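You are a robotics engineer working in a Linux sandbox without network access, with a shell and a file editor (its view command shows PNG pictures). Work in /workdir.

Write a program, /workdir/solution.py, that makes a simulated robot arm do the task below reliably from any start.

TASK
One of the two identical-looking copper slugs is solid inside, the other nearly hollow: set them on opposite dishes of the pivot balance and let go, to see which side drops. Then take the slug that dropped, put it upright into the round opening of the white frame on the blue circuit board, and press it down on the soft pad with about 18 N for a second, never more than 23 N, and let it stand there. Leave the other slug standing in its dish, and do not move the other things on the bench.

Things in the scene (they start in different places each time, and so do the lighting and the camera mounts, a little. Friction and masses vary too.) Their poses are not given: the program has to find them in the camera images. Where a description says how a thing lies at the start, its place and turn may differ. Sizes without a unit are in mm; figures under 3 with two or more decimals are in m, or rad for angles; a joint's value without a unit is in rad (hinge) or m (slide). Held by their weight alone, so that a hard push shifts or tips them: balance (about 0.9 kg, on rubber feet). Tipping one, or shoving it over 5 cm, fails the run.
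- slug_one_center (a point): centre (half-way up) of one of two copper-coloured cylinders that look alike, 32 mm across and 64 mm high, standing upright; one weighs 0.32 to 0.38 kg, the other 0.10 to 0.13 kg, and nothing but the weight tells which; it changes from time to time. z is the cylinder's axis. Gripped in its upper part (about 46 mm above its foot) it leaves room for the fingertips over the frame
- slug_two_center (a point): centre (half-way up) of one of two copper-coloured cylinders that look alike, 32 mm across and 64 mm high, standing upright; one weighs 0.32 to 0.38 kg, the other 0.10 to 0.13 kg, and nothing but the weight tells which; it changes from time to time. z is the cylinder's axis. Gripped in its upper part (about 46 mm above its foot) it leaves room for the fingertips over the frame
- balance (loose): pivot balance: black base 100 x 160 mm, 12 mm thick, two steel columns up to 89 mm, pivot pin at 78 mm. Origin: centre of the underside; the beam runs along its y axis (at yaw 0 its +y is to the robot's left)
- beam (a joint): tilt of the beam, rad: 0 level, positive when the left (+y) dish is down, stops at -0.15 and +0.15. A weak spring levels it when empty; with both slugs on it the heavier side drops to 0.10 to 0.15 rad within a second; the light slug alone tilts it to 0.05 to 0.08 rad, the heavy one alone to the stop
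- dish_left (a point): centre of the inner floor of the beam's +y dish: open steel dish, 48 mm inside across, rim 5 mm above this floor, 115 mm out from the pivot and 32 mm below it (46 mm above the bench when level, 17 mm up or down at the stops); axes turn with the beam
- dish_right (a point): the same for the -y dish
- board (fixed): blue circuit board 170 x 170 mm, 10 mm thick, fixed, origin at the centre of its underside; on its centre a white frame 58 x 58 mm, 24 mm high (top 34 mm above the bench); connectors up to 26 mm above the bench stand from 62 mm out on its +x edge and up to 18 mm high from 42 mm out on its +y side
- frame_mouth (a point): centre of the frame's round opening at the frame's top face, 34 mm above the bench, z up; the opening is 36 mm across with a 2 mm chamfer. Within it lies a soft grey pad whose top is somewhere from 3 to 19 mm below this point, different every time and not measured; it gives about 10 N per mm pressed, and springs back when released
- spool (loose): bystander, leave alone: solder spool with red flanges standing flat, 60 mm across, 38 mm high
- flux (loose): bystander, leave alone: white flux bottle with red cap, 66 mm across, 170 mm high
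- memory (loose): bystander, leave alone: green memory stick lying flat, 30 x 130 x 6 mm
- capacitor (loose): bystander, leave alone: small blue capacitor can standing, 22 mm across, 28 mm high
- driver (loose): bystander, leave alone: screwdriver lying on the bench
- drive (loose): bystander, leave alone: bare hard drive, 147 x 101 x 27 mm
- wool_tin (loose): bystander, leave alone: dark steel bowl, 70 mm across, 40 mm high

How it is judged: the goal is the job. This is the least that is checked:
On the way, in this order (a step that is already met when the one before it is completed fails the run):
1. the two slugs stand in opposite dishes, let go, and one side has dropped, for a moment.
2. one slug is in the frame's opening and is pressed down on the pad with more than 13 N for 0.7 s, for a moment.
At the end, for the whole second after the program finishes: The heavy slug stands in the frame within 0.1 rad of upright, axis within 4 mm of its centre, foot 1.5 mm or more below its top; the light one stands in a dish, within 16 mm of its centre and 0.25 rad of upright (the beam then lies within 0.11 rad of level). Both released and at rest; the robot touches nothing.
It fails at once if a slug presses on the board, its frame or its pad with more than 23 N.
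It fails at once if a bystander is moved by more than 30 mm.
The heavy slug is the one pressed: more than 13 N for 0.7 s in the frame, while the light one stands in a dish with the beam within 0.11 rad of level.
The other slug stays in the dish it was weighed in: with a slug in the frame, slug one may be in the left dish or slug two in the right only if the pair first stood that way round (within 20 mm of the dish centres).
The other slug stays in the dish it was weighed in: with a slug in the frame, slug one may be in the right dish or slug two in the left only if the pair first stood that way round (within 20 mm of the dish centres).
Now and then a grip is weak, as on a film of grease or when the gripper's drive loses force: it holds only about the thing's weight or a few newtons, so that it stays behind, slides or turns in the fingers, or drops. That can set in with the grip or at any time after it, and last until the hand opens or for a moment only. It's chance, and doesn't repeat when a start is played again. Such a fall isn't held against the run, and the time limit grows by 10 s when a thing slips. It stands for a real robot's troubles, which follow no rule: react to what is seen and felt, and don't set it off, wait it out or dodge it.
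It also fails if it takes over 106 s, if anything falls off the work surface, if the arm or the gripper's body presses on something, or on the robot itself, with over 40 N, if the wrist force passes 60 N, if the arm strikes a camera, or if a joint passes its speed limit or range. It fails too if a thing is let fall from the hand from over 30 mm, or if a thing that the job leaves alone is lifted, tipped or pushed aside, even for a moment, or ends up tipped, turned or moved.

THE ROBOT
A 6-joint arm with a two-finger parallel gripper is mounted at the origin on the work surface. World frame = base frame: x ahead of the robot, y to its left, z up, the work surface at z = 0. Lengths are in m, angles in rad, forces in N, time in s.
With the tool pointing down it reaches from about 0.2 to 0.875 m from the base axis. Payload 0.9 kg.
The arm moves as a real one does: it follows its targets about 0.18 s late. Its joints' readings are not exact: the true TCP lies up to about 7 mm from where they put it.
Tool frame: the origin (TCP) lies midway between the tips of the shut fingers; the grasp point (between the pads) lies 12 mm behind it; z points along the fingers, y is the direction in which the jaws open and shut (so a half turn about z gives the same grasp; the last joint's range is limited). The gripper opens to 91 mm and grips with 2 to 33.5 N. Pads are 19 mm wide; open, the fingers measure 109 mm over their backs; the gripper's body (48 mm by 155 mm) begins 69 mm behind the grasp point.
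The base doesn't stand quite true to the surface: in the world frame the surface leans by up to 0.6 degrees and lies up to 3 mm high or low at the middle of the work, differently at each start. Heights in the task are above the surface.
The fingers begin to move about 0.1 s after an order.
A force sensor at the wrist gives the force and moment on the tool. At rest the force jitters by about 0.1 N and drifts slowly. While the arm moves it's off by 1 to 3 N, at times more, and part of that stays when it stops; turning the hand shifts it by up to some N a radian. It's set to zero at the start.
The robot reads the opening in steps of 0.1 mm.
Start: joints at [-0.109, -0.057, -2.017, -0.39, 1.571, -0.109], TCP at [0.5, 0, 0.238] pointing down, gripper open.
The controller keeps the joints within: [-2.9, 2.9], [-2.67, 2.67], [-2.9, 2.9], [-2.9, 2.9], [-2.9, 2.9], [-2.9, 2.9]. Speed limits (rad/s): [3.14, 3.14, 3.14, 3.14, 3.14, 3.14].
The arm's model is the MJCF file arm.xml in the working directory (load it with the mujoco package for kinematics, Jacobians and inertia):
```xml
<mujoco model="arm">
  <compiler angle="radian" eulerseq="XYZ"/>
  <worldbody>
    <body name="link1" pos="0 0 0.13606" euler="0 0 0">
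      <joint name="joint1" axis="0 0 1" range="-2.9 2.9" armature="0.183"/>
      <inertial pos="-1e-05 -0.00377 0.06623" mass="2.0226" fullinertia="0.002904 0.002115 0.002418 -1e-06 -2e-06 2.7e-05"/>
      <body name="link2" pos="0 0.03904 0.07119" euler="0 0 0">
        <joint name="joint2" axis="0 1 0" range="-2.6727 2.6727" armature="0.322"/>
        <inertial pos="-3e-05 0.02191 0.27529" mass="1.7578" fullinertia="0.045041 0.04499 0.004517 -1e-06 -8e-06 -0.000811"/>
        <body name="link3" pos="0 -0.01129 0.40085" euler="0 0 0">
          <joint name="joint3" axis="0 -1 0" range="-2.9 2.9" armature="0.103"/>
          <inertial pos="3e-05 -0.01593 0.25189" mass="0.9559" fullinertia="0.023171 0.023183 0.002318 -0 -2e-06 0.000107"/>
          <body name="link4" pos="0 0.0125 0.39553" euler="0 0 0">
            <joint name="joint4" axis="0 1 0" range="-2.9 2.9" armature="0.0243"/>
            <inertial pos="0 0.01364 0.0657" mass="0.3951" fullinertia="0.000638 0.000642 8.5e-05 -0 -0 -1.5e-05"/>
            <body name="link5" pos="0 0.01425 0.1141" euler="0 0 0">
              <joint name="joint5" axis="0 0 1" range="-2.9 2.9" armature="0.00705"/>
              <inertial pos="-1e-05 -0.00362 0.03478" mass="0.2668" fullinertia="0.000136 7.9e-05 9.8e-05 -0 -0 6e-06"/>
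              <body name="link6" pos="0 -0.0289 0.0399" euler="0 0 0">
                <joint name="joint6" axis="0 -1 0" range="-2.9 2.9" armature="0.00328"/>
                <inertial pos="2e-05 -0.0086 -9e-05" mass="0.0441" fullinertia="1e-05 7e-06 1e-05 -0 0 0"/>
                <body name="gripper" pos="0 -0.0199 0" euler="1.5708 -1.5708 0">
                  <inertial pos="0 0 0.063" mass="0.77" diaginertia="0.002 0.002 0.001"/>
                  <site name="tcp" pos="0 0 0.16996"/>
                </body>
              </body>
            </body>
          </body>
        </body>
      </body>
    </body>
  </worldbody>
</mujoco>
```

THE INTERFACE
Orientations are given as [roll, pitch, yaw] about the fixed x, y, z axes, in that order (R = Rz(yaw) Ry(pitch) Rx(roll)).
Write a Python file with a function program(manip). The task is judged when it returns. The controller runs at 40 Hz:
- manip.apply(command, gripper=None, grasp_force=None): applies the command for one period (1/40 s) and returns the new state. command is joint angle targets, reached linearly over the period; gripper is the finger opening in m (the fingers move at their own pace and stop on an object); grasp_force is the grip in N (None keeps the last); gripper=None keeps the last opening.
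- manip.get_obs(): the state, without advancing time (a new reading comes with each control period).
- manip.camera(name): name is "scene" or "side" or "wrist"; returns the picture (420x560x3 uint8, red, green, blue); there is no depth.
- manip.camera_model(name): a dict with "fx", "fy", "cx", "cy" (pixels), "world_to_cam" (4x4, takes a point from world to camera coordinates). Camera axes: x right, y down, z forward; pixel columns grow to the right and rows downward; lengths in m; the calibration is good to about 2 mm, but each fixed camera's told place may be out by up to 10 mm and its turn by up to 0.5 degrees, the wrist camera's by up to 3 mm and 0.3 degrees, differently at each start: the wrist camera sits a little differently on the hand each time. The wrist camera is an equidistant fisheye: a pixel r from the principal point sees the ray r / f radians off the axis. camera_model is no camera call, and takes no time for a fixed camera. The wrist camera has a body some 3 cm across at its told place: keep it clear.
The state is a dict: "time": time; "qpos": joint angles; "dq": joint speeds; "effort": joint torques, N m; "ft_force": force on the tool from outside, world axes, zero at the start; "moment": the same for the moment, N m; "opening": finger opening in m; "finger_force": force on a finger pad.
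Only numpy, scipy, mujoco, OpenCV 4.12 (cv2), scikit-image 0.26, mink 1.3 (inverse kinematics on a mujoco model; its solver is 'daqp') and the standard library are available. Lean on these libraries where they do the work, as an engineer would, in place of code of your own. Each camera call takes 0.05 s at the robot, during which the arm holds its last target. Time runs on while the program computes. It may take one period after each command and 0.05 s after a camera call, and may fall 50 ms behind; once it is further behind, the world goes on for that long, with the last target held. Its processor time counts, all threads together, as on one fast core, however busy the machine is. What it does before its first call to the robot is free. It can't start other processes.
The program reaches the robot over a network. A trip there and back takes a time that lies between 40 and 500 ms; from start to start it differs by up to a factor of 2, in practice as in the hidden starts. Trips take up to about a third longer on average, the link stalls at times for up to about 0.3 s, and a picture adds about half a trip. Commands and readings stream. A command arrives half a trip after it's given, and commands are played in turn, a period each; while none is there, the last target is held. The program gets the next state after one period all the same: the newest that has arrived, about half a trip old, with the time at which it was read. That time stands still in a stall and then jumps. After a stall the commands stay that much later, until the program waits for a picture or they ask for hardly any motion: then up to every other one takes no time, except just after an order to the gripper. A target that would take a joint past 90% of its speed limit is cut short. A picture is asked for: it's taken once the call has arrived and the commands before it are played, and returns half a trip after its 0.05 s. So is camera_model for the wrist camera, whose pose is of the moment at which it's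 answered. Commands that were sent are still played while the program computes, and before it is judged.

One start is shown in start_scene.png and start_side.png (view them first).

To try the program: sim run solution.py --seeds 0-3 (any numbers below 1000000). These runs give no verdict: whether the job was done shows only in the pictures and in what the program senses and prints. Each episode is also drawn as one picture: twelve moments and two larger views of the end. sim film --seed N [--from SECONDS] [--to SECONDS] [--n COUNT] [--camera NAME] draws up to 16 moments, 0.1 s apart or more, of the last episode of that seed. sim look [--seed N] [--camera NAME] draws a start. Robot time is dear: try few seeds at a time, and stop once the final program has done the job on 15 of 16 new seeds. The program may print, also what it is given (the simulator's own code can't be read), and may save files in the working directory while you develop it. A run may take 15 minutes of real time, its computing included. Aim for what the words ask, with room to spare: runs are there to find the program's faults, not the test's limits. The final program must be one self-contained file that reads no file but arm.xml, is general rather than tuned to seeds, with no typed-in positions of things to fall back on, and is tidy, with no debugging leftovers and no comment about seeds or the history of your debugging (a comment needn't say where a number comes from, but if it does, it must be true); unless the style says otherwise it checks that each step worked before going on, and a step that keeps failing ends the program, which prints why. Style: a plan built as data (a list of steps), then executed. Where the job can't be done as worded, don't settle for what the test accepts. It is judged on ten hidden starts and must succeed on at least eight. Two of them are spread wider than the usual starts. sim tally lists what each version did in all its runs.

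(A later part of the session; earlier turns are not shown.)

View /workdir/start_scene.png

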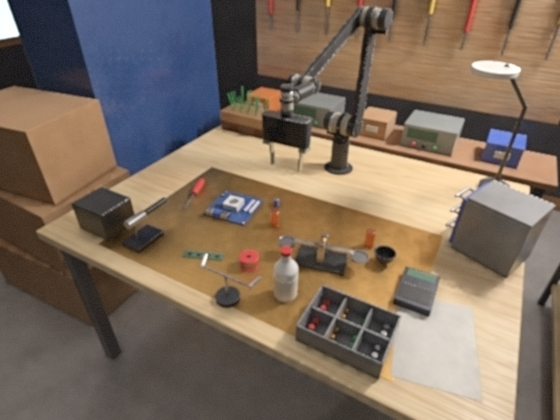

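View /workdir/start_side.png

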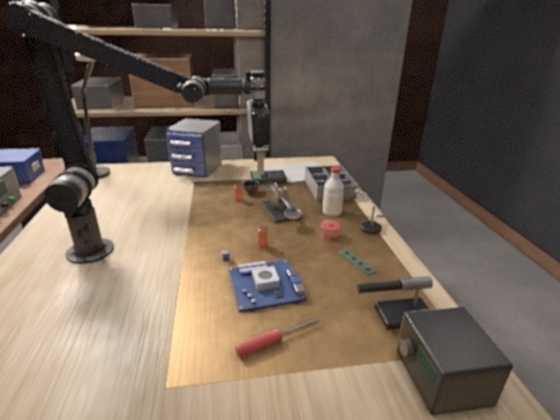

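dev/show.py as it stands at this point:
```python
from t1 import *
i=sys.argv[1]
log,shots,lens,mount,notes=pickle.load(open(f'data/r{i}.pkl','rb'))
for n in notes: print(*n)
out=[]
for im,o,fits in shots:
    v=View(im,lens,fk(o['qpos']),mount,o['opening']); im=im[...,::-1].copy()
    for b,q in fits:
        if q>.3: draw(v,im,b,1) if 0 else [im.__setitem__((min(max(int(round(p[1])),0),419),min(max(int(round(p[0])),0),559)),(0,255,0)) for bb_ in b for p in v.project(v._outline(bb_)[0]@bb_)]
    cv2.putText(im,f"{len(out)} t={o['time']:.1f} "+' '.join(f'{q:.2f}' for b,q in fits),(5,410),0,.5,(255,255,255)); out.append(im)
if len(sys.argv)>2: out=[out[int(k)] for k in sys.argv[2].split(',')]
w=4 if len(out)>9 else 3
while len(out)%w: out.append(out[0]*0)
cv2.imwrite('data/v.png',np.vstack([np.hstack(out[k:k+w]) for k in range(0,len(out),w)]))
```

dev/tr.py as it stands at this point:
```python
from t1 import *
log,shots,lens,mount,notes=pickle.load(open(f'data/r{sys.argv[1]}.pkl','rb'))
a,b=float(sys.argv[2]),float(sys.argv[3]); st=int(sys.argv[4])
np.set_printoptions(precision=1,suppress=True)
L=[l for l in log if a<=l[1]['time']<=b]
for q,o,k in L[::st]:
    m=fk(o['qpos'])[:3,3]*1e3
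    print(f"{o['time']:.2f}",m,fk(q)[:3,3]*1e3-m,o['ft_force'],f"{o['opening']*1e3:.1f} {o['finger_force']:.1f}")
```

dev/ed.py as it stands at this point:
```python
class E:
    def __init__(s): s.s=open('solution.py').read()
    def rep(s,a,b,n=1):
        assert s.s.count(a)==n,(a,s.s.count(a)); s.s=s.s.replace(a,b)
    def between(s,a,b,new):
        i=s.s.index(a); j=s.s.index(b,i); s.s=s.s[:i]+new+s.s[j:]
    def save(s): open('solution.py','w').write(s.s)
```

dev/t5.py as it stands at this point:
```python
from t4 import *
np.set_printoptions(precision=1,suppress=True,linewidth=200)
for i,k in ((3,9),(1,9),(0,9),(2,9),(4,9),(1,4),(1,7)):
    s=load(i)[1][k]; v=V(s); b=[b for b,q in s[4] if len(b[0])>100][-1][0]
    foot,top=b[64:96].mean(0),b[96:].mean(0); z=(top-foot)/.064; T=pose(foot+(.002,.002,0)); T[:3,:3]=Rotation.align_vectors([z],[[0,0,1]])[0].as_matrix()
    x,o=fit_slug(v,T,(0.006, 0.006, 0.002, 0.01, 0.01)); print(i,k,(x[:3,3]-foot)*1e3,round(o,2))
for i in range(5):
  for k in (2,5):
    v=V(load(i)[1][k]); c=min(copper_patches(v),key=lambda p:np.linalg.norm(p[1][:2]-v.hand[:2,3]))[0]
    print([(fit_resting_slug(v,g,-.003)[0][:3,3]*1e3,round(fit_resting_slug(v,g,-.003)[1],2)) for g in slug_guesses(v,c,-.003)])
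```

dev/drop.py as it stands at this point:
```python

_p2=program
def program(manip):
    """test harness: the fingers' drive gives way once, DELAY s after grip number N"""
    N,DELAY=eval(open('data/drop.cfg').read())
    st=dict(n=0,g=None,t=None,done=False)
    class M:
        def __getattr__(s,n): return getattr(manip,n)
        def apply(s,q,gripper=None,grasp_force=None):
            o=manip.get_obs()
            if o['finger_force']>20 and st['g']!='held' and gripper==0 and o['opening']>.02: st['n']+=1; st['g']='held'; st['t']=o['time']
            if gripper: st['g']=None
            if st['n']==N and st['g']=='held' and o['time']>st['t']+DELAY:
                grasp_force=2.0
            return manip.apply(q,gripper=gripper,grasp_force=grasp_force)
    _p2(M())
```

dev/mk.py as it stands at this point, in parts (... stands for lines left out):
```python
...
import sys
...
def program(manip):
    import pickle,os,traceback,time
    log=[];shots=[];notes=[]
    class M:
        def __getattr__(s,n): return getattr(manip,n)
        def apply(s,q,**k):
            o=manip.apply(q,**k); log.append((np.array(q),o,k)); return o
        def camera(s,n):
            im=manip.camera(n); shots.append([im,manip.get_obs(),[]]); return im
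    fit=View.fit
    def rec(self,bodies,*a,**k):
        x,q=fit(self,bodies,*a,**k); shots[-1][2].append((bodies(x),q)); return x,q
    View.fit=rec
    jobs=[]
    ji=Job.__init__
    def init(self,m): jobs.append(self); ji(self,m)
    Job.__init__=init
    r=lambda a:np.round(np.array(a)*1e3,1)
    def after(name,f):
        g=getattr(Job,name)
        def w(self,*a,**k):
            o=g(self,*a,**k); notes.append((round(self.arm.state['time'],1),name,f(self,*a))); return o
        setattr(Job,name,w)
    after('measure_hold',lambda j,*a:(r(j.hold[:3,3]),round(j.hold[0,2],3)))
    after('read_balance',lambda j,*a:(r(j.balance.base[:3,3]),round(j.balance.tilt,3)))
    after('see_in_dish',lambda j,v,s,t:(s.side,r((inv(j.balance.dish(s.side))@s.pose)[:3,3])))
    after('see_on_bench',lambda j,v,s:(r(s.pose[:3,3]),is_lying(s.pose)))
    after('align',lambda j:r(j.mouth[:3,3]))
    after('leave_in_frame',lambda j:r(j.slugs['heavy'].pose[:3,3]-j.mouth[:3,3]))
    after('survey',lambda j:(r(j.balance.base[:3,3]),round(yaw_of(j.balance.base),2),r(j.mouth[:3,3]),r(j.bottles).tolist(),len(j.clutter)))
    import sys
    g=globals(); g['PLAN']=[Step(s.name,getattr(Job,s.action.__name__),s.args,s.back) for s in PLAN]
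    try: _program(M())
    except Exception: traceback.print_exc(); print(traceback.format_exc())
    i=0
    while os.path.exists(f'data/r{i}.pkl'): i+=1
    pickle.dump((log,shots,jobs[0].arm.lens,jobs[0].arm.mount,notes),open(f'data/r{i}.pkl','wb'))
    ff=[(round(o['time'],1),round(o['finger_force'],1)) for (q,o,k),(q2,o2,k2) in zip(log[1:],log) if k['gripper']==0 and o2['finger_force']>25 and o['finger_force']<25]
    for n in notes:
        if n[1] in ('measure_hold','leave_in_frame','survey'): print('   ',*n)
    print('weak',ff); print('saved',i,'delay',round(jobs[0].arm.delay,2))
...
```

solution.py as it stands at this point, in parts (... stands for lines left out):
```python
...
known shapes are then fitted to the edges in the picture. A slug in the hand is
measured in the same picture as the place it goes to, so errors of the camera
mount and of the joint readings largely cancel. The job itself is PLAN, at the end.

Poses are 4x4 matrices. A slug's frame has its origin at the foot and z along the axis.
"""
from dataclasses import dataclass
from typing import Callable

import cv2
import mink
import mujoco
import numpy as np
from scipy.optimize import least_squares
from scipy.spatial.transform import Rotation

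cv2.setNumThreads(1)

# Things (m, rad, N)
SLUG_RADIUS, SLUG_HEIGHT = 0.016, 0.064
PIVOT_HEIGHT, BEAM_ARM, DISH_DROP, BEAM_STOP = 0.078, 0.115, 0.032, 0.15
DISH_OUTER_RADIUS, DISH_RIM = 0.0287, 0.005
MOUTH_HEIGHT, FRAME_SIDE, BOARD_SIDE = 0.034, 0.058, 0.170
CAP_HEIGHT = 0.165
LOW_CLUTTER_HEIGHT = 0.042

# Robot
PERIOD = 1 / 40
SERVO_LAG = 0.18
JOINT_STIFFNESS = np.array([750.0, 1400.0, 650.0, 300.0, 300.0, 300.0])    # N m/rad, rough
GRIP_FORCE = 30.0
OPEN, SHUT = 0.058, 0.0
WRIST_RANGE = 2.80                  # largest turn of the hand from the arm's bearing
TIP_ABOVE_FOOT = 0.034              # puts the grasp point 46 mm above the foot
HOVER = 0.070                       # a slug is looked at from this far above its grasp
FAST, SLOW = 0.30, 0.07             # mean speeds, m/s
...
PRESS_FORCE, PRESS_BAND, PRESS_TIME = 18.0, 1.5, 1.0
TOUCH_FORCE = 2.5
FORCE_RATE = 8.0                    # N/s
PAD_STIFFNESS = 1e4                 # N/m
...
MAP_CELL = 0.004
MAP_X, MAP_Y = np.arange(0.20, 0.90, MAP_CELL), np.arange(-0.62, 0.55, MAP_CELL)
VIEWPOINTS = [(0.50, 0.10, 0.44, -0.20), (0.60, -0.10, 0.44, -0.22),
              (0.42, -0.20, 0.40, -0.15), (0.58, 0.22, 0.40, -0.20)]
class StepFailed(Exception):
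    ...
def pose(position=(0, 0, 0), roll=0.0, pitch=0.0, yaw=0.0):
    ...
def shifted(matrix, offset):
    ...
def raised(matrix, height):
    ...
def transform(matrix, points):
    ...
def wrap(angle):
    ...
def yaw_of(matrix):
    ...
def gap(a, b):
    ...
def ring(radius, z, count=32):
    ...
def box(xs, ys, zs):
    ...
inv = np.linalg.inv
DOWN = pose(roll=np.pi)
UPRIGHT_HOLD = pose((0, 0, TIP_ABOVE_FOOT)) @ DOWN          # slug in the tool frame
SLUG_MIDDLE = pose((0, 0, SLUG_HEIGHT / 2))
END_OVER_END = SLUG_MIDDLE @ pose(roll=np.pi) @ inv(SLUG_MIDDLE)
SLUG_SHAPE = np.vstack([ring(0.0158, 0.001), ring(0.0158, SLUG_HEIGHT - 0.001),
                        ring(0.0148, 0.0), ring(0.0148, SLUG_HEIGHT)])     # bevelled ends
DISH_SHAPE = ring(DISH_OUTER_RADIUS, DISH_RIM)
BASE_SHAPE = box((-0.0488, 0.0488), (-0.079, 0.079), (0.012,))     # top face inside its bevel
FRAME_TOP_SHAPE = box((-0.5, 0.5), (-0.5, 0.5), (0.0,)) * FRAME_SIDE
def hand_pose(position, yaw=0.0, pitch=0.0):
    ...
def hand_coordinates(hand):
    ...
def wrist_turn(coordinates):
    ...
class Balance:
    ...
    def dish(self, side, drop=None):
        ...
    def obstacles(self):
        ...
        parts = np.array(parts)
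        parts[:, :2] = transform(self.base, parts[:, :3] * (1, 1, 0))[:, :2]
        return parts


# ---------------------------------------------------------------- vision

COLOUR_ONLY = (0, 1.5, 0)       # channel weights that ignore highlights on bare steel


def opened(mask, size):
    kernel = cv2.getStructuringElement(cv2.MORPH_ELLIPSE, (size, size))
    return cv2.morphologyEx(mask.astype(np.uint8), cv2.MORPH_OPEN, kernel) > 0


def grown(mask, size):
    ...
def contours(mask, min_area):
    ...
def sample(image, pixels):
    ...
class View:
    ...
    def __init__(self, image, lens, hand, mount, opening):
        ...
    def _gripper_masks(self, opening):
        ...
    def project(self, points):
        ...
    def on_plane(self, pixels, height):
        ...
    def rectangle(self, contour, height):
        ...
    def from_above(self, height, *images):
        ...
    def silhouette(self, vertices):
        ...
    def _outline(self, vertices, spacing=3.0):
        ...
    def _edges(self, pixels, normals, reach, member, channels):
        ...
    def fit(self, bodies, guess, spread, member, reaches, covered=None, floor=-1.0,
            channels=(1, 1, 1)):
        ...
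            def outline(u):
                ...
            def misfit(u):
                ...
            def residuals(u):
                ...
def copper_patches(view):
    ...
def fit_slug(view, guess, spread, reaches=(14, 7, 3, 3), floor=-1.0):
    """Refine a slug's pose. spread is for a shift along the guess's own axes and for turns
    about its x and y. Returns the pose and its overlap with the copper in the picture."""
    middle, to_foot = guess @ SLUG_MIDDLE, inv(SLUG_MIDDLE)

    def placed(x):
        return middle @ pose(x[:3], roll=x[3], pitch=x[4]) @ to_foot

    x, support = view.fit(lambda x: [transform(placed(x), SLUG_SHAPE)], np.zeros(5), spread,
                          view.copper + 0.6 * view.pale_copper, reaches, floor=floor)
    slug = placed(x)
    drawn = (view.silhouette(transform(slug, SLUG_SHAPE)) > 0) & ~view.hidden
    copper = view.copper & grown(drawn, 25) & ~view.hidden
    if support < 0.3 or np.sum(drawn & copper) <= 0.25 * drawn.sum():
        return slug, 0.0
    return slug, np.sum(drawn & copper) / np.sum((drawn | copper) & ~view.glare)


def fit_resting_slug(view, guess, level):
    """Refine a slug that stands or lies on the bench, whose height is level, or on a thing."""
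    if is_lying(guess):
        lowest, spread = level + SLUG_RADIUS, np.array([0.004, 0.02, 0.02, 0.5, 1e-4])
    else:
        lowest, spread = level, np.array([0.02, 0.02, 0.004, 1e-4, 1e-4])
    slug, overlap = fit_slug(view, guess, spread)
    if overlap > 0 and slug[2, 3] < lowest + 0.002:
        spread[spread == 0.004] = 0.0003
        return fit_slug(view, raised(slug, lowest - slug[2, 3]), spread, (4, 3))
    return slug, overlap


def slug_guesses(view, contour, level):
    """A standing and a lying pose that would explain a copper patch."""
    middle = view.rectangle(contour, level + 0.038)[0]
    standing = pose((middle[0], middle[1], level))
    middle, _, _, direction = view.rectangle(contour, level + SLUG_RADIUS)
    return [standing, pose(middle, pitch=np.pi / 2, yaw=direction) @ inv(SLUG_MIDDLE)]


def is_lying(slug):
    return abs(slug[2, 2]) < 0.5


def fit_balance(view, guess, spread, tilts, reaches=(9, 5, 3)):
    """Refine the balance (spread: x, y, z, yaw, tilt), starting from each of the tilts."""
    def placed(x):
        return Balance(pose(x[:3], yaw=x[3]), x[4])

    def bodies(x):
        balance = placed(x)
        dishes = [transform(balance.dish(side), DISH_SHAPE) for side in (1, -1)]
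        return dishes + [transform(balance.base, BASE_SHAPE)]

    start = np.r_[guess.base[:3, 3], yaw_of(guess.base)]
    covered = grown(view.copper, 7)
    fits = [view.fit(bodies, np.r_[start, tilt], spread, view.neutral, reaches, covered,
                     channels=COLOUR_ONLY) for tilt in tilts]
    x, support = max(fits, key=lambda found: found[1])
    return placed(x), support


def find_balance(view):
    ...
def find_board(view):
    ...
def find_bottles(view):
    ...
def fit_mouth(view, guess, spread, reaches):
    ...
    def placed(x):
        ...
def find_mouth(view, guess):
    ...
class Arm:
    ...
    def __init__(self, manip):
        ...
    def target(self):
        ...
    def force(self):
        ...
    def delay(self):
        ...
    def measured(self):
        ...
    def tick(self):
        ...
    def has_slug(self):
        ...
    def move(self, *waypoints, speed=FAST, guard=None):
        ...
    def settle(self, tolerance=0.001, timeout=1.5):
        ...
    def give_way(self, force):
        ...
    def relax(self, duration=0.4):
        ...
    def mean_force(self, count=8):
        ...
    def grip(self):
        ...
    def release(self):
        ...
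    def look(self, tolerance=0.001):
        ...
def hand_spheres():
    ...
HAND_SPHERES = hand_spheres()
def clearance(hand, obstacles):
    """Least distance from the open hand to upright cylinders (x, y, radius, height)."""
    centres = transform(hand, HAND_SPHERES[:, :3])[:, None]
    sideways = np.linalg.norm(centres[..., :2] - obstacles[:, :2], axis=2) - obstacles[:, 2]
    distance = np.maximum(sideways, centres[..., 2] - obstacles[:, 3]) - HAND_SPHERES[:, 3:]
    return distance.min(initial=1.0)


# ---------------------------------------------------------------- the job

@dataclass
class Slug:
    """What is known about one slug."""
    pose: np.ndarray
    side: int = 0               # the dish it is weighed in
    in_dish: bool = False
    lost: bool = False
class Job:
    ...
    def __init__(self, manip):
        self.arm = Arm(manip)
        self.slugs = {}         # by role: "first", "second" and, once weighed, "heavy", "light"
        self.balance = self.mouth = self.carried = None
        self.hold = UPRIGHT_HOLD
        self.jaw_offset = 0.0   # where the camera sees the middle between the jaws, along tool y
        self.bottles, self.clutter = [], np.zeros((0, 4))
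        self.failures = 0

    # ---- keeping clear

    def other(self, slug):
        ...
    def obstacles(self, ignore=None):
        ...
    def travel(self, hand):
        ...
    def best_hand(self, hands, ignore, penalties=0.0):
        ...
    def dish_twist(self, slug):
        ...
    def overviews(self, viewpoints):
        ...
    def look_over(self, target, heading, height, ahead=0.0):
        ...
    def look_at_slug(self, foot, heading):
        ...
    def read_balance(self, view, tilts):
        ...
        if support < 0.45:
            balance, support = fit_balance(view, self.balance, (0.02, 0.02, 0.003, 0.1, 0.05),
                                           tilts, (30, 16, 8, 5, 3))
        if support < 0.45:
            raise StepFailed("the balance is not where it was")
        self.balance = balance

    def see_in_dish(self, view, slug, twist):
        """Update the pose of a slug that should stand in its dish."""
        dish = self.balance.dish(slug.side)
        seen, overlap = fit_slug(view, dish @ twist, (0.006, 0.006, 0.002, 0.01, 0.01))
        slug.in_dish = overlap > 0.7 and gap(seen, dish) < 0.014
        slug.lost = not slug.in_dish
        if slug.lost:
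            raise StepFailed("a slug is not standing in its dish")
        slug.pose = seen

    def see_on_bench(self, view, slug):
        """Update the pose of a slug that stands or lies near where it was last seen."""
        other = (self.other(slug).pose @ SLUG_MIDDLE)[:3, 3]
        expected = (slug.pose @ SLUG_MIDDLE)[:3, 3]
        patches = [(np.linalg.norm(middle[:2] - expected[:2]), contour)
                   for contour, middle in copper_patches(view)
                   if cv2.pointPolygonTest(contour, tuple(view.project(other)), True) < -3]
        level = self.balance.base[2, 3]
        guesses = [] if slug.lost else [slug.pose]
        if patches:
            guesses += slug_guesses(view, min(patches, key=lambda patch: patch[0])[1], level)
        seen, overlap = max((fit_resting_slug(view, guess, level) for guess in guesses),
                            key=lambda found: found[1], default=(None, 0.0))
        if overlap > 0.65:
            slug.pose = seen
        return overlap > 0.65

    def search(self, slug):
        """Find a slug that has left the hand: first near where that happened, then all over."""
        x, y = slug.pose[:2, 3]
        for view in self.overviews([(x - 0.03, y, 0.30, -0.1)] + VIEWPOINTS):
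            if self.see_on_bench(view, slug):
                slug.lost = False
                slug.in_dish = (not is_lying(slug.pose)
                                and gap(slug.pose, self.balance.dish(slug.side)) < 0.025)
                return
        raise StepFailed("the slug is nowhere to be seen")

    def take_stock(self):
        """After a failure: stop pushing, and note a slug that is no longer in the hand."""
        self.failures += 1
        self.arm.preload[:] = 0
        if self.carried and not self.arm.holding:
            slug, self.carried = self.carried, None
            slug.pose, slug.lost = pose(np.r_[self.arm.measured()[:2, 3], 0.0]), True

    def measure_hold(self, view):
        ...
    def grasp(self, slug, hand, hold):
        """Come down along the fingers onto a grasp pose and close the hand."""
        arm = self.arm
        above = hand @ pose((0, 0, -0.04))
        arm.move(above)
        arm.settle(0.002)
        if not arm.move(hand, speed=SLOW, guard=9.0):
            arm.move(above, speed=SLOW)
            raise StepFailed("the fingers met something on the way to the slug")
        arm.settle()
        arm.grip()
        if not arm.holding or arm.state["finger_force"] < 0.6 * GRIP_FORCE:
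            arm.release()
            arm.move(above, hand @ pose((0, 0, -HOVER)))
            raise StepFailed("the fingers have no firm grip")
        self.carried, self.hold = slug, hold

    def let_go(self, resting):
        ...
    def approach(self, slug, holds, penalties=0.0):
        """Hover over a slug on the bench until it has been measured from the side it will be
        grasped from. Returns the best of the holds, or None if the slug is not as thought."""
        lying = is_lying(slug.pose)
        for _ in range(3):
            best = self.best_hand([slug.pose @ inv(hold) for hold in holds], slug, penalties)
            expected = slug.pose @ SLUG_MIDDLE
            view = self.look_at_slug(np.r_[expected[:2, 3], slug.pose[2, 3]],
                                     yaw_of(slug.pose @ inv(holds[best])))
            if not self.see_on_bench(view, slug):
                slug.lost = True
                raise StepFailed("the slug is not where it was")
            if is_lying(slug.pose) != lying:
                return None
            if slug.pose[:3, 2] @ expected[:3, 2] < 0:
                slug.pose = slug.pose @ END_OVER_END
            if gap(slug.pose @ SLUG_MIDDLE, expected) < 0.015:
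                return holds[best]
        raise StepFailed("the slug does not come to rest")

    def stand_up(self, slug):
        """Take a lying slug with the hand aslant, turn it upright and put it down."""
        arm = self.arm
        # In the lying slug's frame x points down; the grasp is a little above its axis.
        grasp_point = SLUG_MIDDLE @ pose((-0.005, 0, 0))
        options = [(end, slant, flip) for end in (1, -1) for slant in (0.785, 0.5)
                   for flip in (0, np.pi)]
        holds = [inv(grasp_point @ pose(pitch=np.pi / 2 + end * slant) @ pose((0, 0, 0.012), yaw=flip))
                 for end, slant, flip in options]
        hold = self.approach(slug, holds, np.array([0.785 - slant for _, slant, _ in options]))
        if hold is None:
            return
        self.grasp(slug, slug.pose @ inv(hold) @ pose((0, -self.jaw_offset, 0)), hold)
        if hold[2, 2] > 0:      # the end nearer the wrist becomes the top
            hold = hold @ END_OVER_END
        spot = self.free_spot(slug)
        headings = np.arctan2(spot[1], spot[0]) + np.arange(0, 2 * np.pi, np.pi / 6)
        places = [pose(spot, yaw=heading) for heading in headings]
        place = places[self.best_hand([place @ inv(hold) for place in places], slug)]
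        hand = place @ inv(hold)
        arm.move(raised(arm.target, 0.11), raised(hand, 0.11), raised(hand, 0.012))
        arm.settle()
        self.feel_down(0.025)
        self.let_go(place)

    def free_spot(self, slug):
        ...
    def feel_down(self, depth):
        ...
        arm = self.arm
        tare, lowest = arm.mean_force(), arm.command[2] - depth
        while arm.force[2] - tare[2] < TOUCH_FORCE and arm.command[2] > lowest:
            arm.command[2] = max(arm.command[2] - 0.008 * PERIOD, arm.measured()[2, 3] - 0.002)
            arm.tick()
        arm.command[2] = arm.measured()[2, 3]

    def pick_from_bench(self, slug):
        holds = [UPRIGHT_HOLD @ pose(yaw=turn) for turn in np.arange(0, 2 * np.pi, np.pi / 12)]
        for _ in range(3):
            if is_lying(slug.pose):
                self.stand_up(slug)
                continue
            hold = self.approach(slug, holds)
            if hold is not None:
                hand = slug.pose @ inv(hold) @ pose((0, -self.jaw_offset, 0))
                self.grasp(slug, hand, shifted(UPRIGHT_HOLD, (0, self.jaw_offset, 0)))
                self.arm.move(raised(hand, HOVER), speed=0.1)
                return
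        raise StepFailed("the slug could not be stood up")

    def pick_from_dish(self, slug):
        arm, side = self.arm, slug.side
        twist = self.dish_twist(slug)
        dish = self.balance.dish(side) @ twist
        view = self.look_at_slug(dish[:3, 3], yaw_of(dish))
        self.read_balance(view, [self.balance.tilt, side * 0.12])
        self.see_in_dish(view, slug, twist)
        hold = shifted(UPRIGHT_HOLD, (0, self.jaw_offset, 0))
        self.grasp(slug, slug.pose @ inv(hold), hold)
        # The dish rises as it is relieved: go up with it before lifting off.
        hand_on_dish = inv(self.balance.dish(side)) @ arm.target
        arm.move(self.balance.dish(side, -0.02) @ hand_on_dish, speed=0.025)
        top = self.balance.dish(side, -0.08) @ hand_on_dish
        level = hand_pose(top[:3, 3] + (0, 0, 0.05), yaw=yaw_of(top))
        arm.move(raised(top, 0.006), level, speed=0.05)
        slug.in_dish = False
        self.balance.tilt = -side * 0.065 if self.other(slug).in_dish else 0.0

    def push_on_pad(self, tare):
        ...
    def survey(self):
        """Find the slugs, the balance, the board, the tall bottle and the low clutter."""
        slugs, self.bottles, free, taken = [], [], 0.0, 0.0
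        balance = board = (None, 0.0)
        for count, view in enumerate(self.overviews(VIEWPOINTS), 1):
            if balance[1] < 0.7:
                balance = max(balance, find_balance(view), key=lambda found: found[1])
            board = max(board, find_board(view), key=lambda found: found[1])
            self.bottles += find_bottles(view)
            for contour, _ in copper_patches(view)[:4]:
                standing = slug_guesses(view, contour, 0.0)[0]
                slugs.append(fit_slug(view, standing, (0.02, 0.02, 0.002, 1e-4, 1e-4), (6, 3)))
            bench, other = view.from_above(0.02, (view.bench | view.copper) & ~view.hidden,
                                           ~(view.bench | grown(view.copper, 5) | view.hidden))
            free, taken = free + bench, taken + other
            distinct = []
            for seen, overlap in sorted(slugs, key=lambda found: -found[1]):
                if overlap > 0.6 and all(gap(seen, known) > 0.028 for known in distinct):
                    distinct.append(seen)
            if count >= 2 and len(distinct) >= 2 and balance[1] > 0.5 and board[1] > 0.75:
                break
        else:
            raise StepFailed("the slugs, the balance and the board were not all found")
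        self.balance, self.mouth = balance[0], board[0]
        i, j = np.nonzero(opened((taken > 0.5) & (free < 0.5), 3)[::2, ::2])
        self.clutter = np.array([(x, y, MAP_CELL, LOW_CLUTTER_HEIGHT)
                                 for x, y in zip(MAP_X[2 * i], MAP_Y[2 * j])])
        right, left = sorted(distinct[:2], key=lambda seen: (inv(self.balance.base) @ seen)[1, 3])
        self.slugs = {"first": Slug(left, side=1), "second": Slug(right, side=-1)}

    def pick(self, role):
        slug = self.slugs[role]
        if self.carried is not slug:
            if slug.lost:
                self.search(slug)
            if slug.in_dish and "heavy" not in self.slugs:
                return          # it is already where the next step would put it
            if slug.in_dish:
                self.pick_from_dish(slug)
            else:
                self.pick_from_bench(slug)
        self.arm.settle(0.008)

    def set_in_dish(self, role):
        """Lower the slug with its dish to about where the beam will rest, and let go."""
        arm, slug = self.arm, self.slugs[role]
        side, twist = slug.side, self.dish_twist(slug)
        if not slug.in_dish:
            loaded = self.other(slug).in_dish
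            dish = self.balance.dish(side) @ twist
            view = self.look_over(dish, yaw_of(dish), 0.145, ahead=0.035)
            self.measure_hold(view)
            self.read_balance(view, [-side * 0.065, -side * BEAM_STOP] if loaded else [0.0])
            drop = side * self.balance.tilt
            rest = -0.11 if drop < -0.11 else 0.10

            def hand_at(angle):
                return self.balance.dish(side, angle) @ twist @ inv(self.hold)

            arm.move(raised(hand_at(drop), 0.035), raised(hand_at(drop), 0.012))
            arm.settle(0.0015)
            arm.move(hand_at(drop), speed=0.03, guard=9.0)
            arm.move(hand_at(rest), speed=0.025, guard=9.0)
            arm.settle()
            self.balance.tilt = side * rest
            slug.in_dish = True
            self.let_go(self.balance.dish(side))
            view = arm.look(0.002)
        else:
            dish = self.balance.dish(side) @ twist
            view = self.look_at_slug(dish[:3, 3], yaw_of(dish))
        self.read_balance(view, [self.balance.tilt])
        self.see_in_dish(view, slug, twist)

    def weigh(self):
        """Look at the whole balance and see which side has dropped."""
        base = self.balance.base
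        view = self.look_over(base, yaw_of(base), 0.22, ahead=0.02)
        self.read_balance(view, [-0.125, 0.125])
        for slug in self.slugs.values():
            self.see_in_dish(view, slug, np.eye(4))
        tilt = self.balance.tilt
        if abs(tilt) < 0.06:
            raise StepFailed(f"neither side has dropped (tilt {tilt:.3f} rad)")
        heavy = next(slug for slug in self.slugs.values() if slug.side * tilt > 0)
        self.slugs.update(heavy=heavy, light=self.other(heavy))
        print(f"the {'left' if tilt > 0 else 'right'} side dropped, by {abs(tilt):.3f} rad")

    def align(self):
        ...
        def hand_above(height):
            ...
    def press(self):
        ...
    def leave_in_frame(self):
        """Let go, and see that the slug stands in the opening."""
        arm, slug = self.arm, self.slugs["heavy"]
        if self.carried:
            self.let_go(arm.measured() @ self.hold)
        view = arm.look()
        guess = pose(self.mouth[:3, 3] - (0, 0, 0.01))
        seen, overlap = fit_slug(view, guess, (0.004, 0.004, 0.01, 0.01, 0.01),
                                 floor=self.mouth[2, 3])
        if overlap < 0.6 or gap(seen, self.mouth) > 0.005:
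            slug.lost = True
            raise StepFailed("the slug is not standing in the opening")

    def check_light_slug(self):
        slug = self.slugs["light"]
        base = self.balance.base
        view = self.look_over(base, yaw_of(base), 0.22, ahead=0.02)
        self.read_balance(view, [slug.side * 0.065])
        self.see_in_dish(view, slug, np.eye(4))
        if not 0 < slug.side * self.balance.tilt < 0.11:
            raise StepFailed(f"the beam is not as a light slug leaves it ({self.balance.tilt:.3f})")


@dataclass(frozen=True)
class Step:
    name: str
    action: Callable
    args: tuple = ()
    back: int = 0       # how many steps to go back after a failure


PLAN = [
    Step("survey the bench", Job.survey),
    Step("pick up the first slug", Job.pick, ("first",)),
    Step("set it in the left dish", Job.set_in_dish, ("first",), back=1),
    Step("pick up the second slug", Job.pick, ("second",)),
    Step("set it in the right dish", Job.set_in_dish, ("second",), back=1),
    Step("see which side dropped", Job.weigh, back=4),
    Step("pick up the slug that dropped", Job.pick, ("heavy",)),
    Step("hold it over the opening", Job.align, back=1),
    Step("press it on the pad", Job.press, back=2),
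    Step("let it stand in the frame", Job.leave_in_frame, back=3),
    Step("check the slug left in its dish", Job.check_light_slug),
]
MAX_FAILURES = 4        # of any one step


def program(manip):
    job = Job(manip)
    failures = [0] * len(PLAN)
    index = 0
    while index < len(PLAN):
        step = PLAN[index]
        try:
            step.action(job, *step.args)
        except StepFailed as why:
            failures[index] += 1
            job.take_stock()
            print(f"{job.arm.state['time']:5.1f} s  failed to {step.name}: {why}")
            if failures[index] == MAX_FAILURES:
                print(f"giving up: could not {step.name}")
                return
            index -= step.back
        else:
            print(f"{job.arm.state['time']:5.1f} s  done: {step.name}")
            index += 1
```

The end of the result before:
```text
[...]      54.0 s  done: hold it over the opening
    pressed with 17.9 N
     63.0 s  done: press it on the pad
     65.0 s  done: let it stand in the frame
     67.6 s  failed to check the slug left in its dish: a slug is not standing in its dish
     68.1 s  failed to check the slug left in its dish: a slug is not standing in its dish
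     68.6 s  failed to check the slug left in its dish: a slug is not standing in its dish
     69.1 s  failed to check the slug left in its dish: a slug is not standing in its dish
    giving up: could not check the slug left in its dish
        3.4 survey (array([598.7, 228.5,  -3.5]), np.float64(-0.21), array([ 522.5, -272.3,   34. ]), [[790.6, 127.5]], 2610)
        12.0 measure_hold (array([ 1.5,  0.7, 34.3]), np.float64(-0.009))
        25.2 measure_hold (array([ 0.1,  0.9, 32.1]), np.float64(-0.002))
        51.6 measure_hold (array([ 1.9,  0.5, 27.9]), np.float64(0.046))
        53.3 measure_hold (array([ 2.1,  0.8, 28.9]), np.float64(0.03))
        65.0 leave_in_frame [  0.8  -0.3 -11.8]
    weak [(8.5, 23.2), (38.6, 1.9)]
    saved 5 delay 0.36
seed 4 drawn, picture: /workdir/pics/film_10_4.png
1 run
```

```bash
cd /workdir; python dev/show.py 5 9,10,11,12,13,15 >/dev/null; sim film --seed 4 --from 38.2 --to 39.7 --n 12 --camera scene; python dev/tr.py 5 38.3 39.2 2; python dev/tr.py 5 8.3 9.4 3; cp data/v.png data/v1.png;  python dev/show.py 4 2,5,9 >/dev/null;python -c "
import cv2,numpy as np
cv2.imwrite('data/v.png',np.vstack([cv2.imread('data/v1.png'),cv2.imread('data/v.png')]))"
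```

View /workdir/data/v.png

```text
picture: /workdir/pics/part_0_4.png
38.32 [622.6 341.4 132.6] [ 0.3  0.1 47.1] [ 2.2  6.5 -4.2] 32.1 30.0
38.37 [622.3 341.3 134.3] [ 0.4 -0.4 47. ] [ 2.5  6.4 -4.9] 32.1 30.0
38.42 [622.1 341.1 138.2] [ 0.2 -1.8 43.1] [ 2.6  6.7 -5. ] 32.1 30.0
38.47 [622.3 341.2 144.8] [-0.7 -4.7 36.6] [ 1.7  7.3 -4.7] 32.1 30.0
38.51 [622.7 341.4 151.8] [-2.2 -9.1 29.6] [ 1.5  7.5 -4.2] 32.1 30.0
38.57 [623.4 341.7 162.2] [ -4.6 -15.5  19.2] [ 2.   6.8 -2.8] 33.0 1.9
38.62 [623.9 341.9 170. ] [ -7.2 -23.5  11.3] [ 2.1  6.3 -2.4] 33.0 2.0
38.67 [623.8 341.8 175.4] [ -9.7 -33.2   6. ] [ 2.3  6.8 -2.7] 33.0 2.0
38.71 [623.1 341.6 178. ] [-12.2 -44.8   3.4] [ 2.2  6.8 -2.7] 32.8 2.0
38.77 [622.2 340.9 180.5] [-15.  -57.9   0.9] [ 2.   8.1 -3.2] 31.9 2.0
38.80 [621.8 339.2 181.5] [-19.  -72.   -0.1] [ 1.8  7.3 -3.1] 31.6 2.0
38.86 [621.1 334.5 183.4] [-20.5 -76.   -2. ] [ 1.8  6.8 -0.2] 16.2 0.0
38.89 [620.4 331.  184.3] [-19.8 -72.3  -2.6] [ 1.8  7.4 -0.5] 8.1 0.0
38.96 [618.1 321.8 184.9] [-17.6 -62.6  -2.5] [2.1 7.  0.1] 1.9 0.0
39.01 [615.8 312.8 185.1] [-15.4 -52.5  -1. ] [2.2 7.6 0.4] 0.7 0.0
39.06 [613.  302.  185.2] [-12.9 -39.9   1.5] [1.7 6.8 0.4] 0.5 0.0
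39.10 [610.5 291.6 185.3] [-10.6 -27.1   5.1] [ 2.1  6.2 -0.4] 0.5 0.0
39.17 [608.4 274.7 185.4] [-8.9 -7.1  9.7] [ 2.6  3.8 -0.1] 0.5 0.0
8.31 [412.4 209.6  30.5] [ 0.  -0.5 -0.1] [1.5 0.5 0.4] 33.3 0.5
8.38 [412.3 209.8  30.5] [ 0.1 -0.6 -0.1] [ 1.2  0.8 -0.2] 32.1 30.0
8.45 [412.3 209.8  30.5] [ 0.1 -0.6 -0.1] [ 1.1  0.9 -0.3] 32.1 30.0
8.53 [412.3 209.8  30.5] [ 0.1 -0.6  0.6] [ 1.1  0.8 -0.3] 32.2 23.2
8.60 [412.3 209.8  30.5] [ 0.1 -0.6  4.7] [ 1.1  0.7 -0.3] 32.4 18.3
8.67 [412.3 209.8  30.5] [ 0.1 -0.6 13.4] [ 1.1  0.8 -0.2] 32.4 18.1
8.76 [412.3 209.8  30.5] [ 0.1 -0.6 25.6] [ 1.1  0.7 -0.3] 32.4 18.1
8.82 [412.1 209.7  30.6] [ 0.3 -0.6 39.5] [ 1.6  1.1 -0.6] 32.4 18.1
8.90 [410.8 209.3  31.8] [ 1.6 -0.2 51.4] [ 1.   1.1 -2.3] 32.4 18.1
8.98 [409.3 207.7  36.5] [ 3.1  1.5 56.7] [ 0.5  0.3 -4.9] 32.1 30.0
9.05 [409.2 206.7  44. ] [ 3.2  2.4 54.8] [-0.4  0.  -3.9] 32.1 30.0
9.13 [409.9 206.4  56.6] [ 2.6  2.7 43.8] [ 0.5 -0.3 -3. ] 32.1 30.0
9.21 [410.4 206.5  68.8] [ 2.   2.7 31.6] [ 0.4  0.5 -2.7] 32.1 30.0
9.28 [410.8 206.6  79.8] [ 1.6  2.6 20.6] [ 0.7 -0.3 -3.5] 32.1 30.0
9.36 [410.9 206.8  88. ] [ 1.5  2.3 12.4] [ 0.5  0.1 -2.6] 32.1 30.0
```

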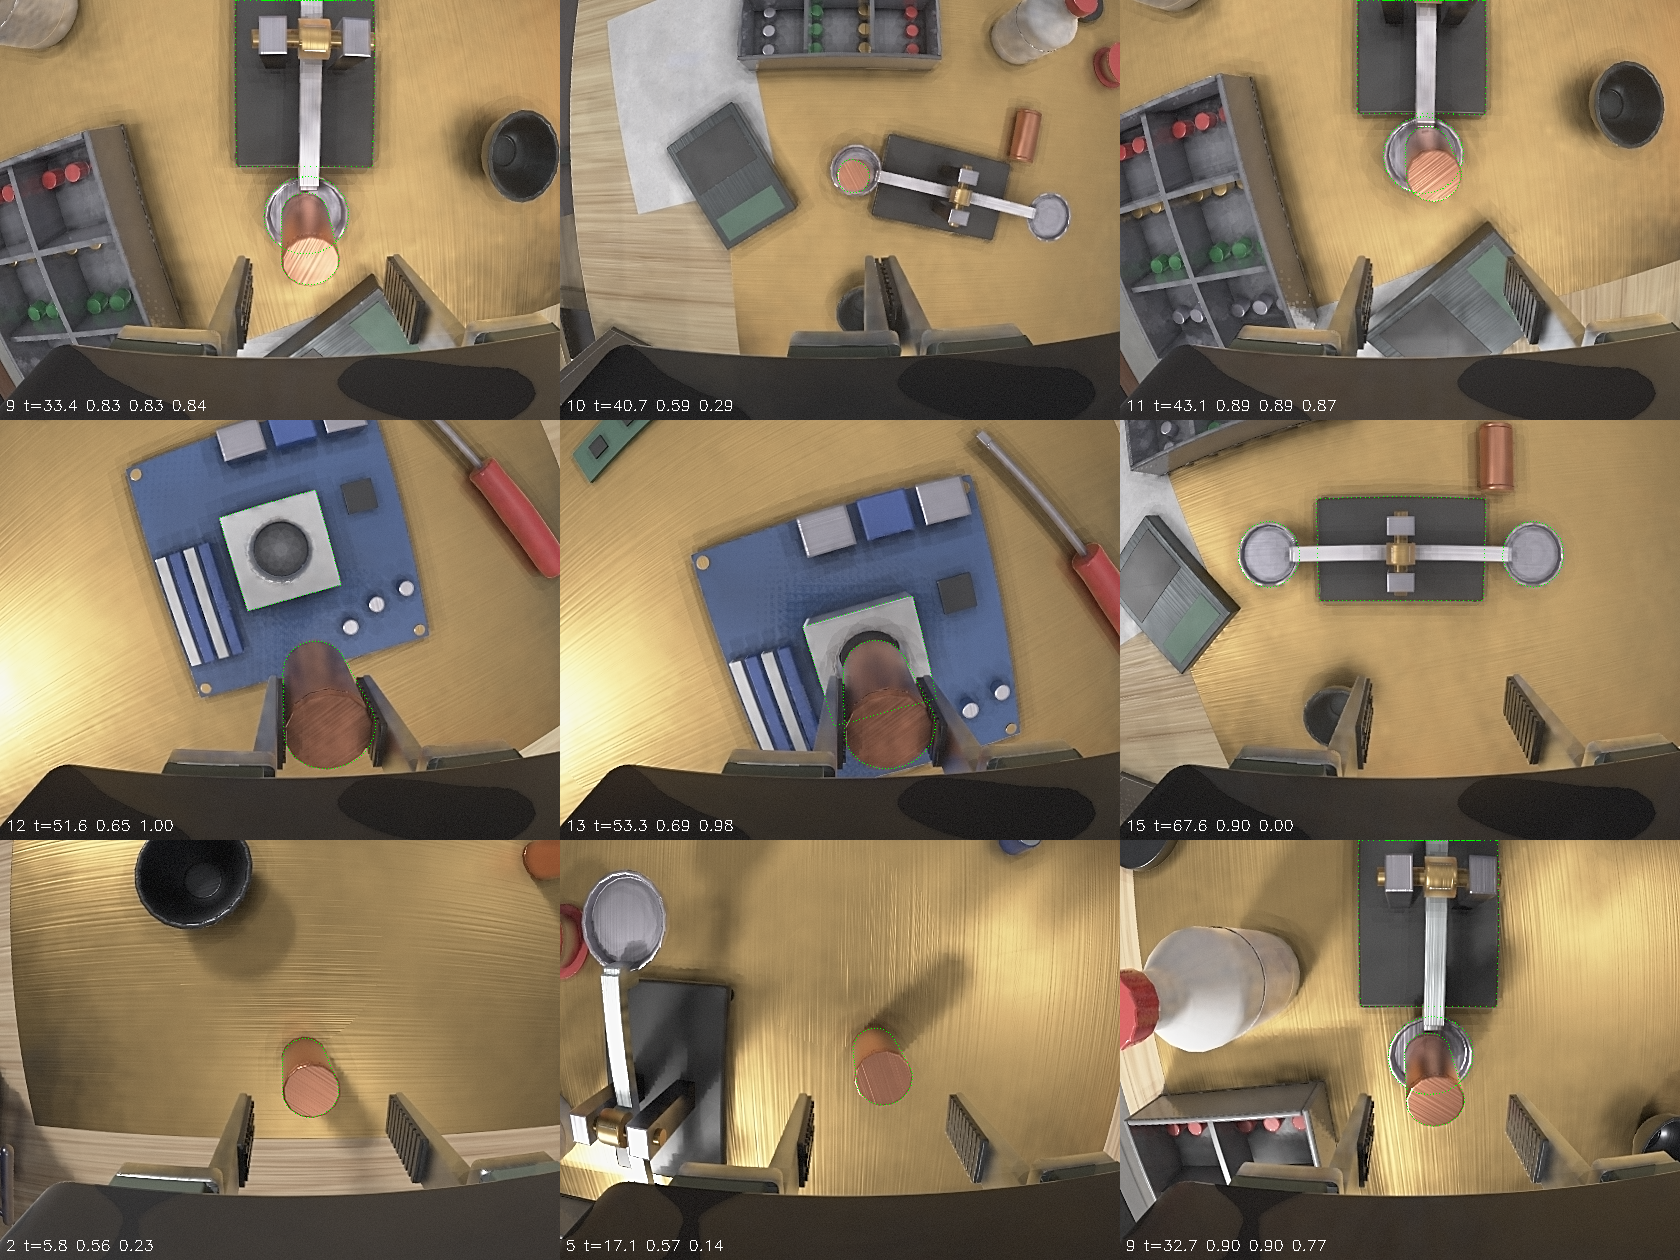

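```bash
cd /workdir; python - <<'EOF'
import sys; sys.path.insert(0,'dev')
from ed import E
e=E()
e.between("    drawn = (view.silhouette(transform(slug, SLUG_SHAPE)) > 0)","def fit_resting_slug",'''    drawn = (view.silhouette(transform(slug, SLUG_SHAPE)) > 0) & ~view.hidden
    inside = np.sum(drawn & view.copper)
    if inside <= 0.25 * drawn.sum():
        return slug, 0.0
    around = np.sum(view.copper & grown(drawn, 25) & ~grown(drawn, 5) & ~view.hidden)
    overlap = inside / (np.sum(drawn & ~view.glare) + around)
    return slug, overlap * min(1.0, 0.45 + support)


''')
e.rep("Returns the pose and its overlap with the copper in the picture.","Returns the pose and how well it matches the picture, 0 to 1.")
e.rep("        return fit_slug(view, raised(slug, lowest - slug[2, 3]), spread, (4, 3))\n","        slug = fit_slug(view, raised(slug, lowest - slug[2, 3]), spread, (4, 3))[0]\n")
e.rep('''def is_lying(slug):''','''def find_loose_slugs(view, level, known):
    """(pose, match) of the standing or lying slugs in a picture, other than the known poses."""
    taken = [tuple(view.project((slug @ SLUG_MIDDLE)[:3, 3])) for slug in known]
    found = []
    for contour, _ in copper_patches(view)[:4]:
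        if all(cv2.pointPolygonTest(contour, pixel, True) < -3 for pixel in taken):
            found.append(max((fit_resting_slug(view, guess, level)
                              for guess in slug_guesses(view, contour, level)), key=score))
    return sorted((f for f in found if score(f) > GOOD_MATCH), key=score, reverse=True)


def is_lying(slug):''')
e.rep("def opened(mask",'''def score(found):
    return found[1]


def opened(mask''')
e.s=e.s.replace("key=lambda found: found[1]","key=score").replace("key=lambda found: -found[1]","key=score, reverse=True")
e.rep("COLOUR_ONLY = (0, 1.5, 0) ","GOOD_MATCH = 0.65\nCOLOUR_ONLY = (0, 1.5, 0) ")
e.rep('''    in_dish: bool = False
    lost: bool = False
''','''    in_dish: bool = False
''')
e.rep("        self.failures = 0\n","        self.failures = 0\n        self.astray = False     # a slug is not where it was thought to be\n        self.mixed_up = False   # both were out of their dishes, so either may be the heavy one\n")
e.between("    def see_in_dish(","    def take_stock",'''    def stands_in_dish(self, view, slug):
        """Look for a slug standing in its dish, and note its pose if it does."""
        dish = self.balance.dish(slug.side)
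        seen, match = fit_slug(view, dish, (0.006, 0.006, 0.002, 0.01, 0.01))
        slug.in_dish = match > GOOD_MATCH and gap(seen, dish) < 0.014
        if slug.in_dish:
            slug.pose = seen
        return slug.in_dish

    def see_in_dish(self, view, slug):
        if not self.stands_in_dish(view, slug):
            self.astray = True
            raise StepFailed("a slug is not standing in its dish")

    def see_on_bench(self, view, slug):
        """Update the pose of a slug that stands or lies near where it was last seen."""
        level = self.balance.base[2, 3]
        seen, match = fit_resting_slug(view, slug.pose, level)
        if match < 0.85:
            others = find_loose_slugs(view, level, [self.other(slug).pose])
            seen, match = max([(seen, match)] + others, key=score)
        if match < GOOD_MATCH:
            self.astray = True
            raise StepFailed("the slug is not where it was")
        slug.pose = seen

    def search(self):
        """Find both slugs anew, since one that falls on the balance can throw the other off."""
        pair = [self.slugs["first"], self.slugs["second"]]
        x, y = (pair[0].pose[:2, 3] + pair[1].pose[:2, 3]) / 2
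        loose = []
        for slug in pair:
            slug.in_dish = False
        for view in self.overviews([(x - 0.03, y, 0.36, -0.15)] + VIEWPOINTS):
            balance, support = fit_balance(view, self.balance, (0.01, 0.01, 0.001, 0.05, 0.1),
                                           [-0.1, 0.1], (14, 8, 5, 3))
            if support > 0.6:
                self.balance = balance
            missing = [s for s in pair if not (s.in_dish or self.stands_in_dish(view, s))]
            known = loose + [slug.pose for slug in pair if slug.in_dish]
            loose += [seen for seen, _ in find_loose_slugs(view, self.balance.base[2, 3], known)]
            if len(loose) >= len(missing):
                break
        else:
            raise StepFailed("a slug is nowhere to be seen")
        poses = min(permutations(loose, len(missing)),
                    key=lambda poses: sum(gap(s.pose, p) for s, p in zip(missing, poses)))
        for slug, seen in zip(missing, poses):
            slug.pose = seen
        self.astray, self.mixed_up = False, len(missing) == 2 and "heavy" in self.slugs

''')
e.rep("from typing import","from itertools import permutations\nfrom typing import")
e.rep("            slug.pose, slug.lost = pose(np.r_[self.arm.measured()[:2, 3], 0.0]), True\n","            slug.pose, self.astray = pose(np.r_[self.arm.measured()[:2, 3], 0.0]), True\n")
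e.rep('''            if not self.see_on_bench(view, slug):
                slug.lost = True
                raise StepFailed("the slug is not where it was")
''','''            self.see_on_bench(view, slug)
''')
e.rep('''                self.grasp(slug, hand, shifted(UPRIGHT_HOLD, (0, self.jaw_offset, 0)))
                self.arm.move(raised(hand, HOVER), speed=0.1)
                return
''','''                empty = self.arm.mean_force() if self.mixed_up else None
                self.grasp(slug, hand, shifted(UPRIGHT_HOLD, (0, self.jaw_offset, 0)))
                self.arm.move(raised(hand, HOVER), speed=0.1)
                if self.mixed_up:
                    self.tell_apart(slug, hand, empty)
                return
''')
e.rep("    def pick_from_bench(",'''    def tell_apart(self, slug, hand, empty):
        """Feel whether the slug just lifted from a hand pose is the one that was meant."""
        self.arm.settle()
        weight = (empty - self.arm.mean_force(16))[2]
        self.mixed_up = False
        if (weight > MIDDLE_WEIGHT) != (slug is self.slugs["heavy"]):
            other = self.other(slug)
            self.arm.move(raised(hand, 0.008))
            self.arm.settle()
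            self.feel_down(0.02)
            self.let_go(slug.pose)
            slug.pose, other.pose = other.pose, slug.pose
            raise StepFailed("that was the other slug")

    def pick_from_bench(''')
e.rep("SLUG_RADIUS, SLUG_HEIGHT = 0.016, 0.064\n","SLUG_RADIUS, SLUG_HEIGHT = 0.016, 0.064\nMIDDLE_WEIGHT = 2.2                 # between the light slug's and the heavy one's\n")
e.rep("        self.see_in_dish(view, slug, twist)\n        hold = shifted(UPRIGHT_HOLD, (0, self.jaw_offset, 0))\n        self.grasp(slug, slug.pose @ inv(hold), hold)","        self.see_in_dish(view, slug)\n        hold = shifted(UPRIGHT_HOLD, (0, self.jaw_offset, 0))\n        self.grasp(slug, slug.pose @ twist @ inv(hold), hold)")
e.between("    def pick(self, role):","    def weigh(",'''    def pick(self, role):
        """Take a slug in the hand, wherever it is."""
        slug = self.slugs[role]
        if self.carried is not slug:
            (self.pick_from_dish if slug.in_dish else self.pick_from_bench)(slug)
        self.arm.settle(0.008)

    def set_in_dish(self, role):
        """Lower the slug with its dish to about where the beam will rest, and let go."""
        arm, slug = self.arm, self.slugs[role]
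        side, twist = slug.side, self.dish_twist(slug)
        dish = self.balance.dish(side) @ twist
        view = self.look_over(dish, yaw_of(dish), 0.145, ahead=0.035)
        self.measure_hold(view)
        loaded = self.other(slug).in_dish
        self.read_balance(view, [-side * 0.065, -side * BEAM_STOP] if loaded else [0.0])
        drop = side * self.balance.tilt
        rest = -0.11 if drop < -0.11 else 0.10

        def hand_at(angle):
            return self.balance.dish(side, angle) @ twist @ inv(self.hold)

        arm.move(raised(hand_at(drop), 0.035), raised(hand_at(drop), 0.012))
        arm.settle(0.0015)
        if arm.move(hand_at(drop), speed=0.03, guard=9.0):
            arm.move(hand_at(rest), speed=0.025, guard=9.0)
        arm.settle()
        self.balance.tilt = side * rest
        self.let_go(self.balance.dish(side))
        view = arm.look(0.002)
        self.read_balance(view, [self.balance.tilt])
        self.see_in_dish(view, slug)

''')
e.s=e.s.replace("self.see_in_dish(view, slug, np.eye(4))","self.see_in_dish(view, slug)")
e.rep('''        if overlap < 0.6 or gap(seen, self.mouth) > 0.005:
            slug.lost = True
''','''        if overlap < GOOD_MATCH or gap(seen, self.mouth) > 0.004:
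            self.astray = True
''')
e.rep('''        arm, slug = self.arm, self.slugs["heavy"]
        if self.carried:
            self.let_go(arm.measured() @ self.hold)
''','''        arm = self.arm
        self.let_go(arm.measured() @ self.hold)
''')
e.s=e.s.replace("overlap > 0.6 and all","overlap > GOOD_MATCH and all")
e.between("@dataclass(frozen=True)\nclass Step","def program",'''@dataclass(frozen=True)
class Step:
    name: str
    action: Callable
    args: tuple = ()
    needed: Callable = lambda job: True     # a step that is not needed is passed over
    restart: bool = False                   # a failure goes back to the last step marked so


def slug_astray(job):
    return job.astray


def out_of_dish(role):
    return lambda job: not job.slugs[role].in_dish


PLAN = [
    Step("survey the bench", Job.survey, restart=True),

    Step("find the slugs again", Job.search, needed=slug_astray, restart=True),
    Step("pick up the first slug", Job.pick, ("first",), out_of_dish("first")),
    Step("set it in the left dish", Job.set_in_dish, ("first",), out_of_dish("first")),
    Step("pick up the second slug", Job.pick, ("second",), out_of_dish("second")),
    Step("set it in the right dish", Job.set_in_dish, ("second",), out_of_dish("second")),
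    Step("see which side dropped", Job.weigh),

    Step("find the slugs again", Job.search, needed=slug_astray, restart=True),
    Step("pick up the light slug", Job.pick, ("light",), out_of_dish("light")),
    Step("put it back in its dish", Job.set_in_dish, ("light",), out_of_dish("light")),
    Step("pick up the slug that dropped", Job.pick, ("heavy",)),
    Step("hold it over the opening", Job.align),
    Step("press it on the pad", Job.press),
    Step("let it stand in the frame", Job.leave_in_frame),
    Step("check the slug left in its dish", Job.check_light_slug),
]
MAX_FAILURES = 4        # of any one step


''')
e.s=e.s[:e.s.index("def program")]+'''def program(manip):
    job = Job(manip)
    failures = [0] * len(PLAN)
    index = 0
    while index < len(PLAN):
        step = PLAN[index]
        try:
            if step.needed(job):
                step.action(job, *step.args)
                print(f"{job.arm.state['time']:5.1f} s  done: {step.name}")
            index += 1
        except StepFailed as why:
            print(f"{job.arm.state['time']:5.1f} s  failed to {step.name}: {why}")
            failures[index] += 1
            if failures[index] == MAX_FAILURES:
                print(f"giving up: could not {step.name}")
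                return
            job.take_stock()
            while not PLAN[index].restart:
                index -= 1
'''
e.save()
m=open('dev/mk.py').read()
m=m.replace("s.args,s.back)","s.args,s.needed,s.restart)").replace("lambda j,v,s,t:","lambda j,v,s:")
open('dev/mk.py','w').write(m)
EOF
python dev/t5.py | sed 's/np.float64//g'; python dev/mk.py dev/drop.py; sim run dev/run.py --seeds 4
```

```text
3 9 [-0.   0.2 -1.2] 0.93
1 9 [-0.   0.2 -0.2] 0.92
0 9 [-0.  -0.  -0.1] 0.92
2 9 [-0.   0.2 -1. ] 0.97
4 9 [ 0.   0.2 -1.7] 0.94
1 4 [ 0.1 -0.   1.2] 0.96
1 7 [ 0.  -0.1  0.1] 0.94
[(array([511.6, 148.2,  -3.5]), (0.95)), (array([526.1, 148.6,  13. ]), (0.48))]
[(array([590.5,  92.3,  -3.4]), (0.92)), (array([593.2,  75.5,  21.2]), (0.41))]
[(array([412.5, 209.1,  -3.3]), (0.84)), (array([370.1, 184. ,  22.2]), (0.32))]
[(array([441.8,  87.3,  -3.3]), (0.85)), (array([450. ,  73.6,  19.8]), (0.37))]
[(array([457.3,  47.6,  -3.3]), (0.88)), (array([497.4,  43.9,  25.8]), (0.38))]
[(array([445.4, -68.6,  -3.5]), (0.9)), (array([444. , -85.8,  24.3]), (0.41))]
[(array([488.2, 153.1,  -3.3]), (0.89)), (array([463.1, 145.9,  21.5]), (0.43))]
[(array([475.8,  29.9,  -3.5]), (0.89)), (array([464.3, -10.6,  28.5]), (0.42))]
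[(array([335.6, 267.9,  -3.4]), (0.83)), (array([350.9, 261.1,  15.6]), (0.48))]
[(array([487.6,  89.9,  -3.1]), (0.77)), (array([509.5,  77.8,  20.6]), (0.29))]
seed 4: ran (43.13 s, 0.49 s of it while the program computed)
  peaks (forces smoothed over 0.04 s; joint_speed as a share of its limit): {'wrist_N': 4.77, 'joint_speed': 0.71}
  printed:
      3.4 s  done: survey the bench
      9.4 s  done: pick up the first slug
     16.5 s  done: set it in the left dish
     22.0 s  done: pick up the second slug
     29.4 s  done: set it in the right dish
    the left side dropped, by 0.151 rad
     31.4 s  done: see which side dropped
     38.7 s  done: pick up the slug that dropped
     39.5 s  failed to hold it over the opening: the slug slipped out of the fingers
     41.6 s  done: find the slugs again
     41.6 s  failed to pick up the light slug: there is no room for the hand
     41.6 s  failed to pick up the light slug: there is no room for the hand
     41.6 s  failed to pick up the light slug: there is no room for the hand
     41.6 s  failed to pick up the light slug: there is no room for the hand
    giving up: could not pick up the light slug
        3.4 survey (array([598.7, 228.5,  -3.5]), np.float64(-0.21), array([ 522.5, -272.3,   34. ]), [[790.6, 127.5]], 2610)
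        12.0 measure_hold (array([ 1.5, -0.1, 24.9]), np.float64(0.076))
        25.5 measure_hold (array([ 0.2,  1. , 31.7]), np.float64(0.005))
    weak [(39.3, 1.9)]
    saved 6 delay 0.36
seed 4 drawn, picture: /workdir/pics/film_11_4.png
1 run
```

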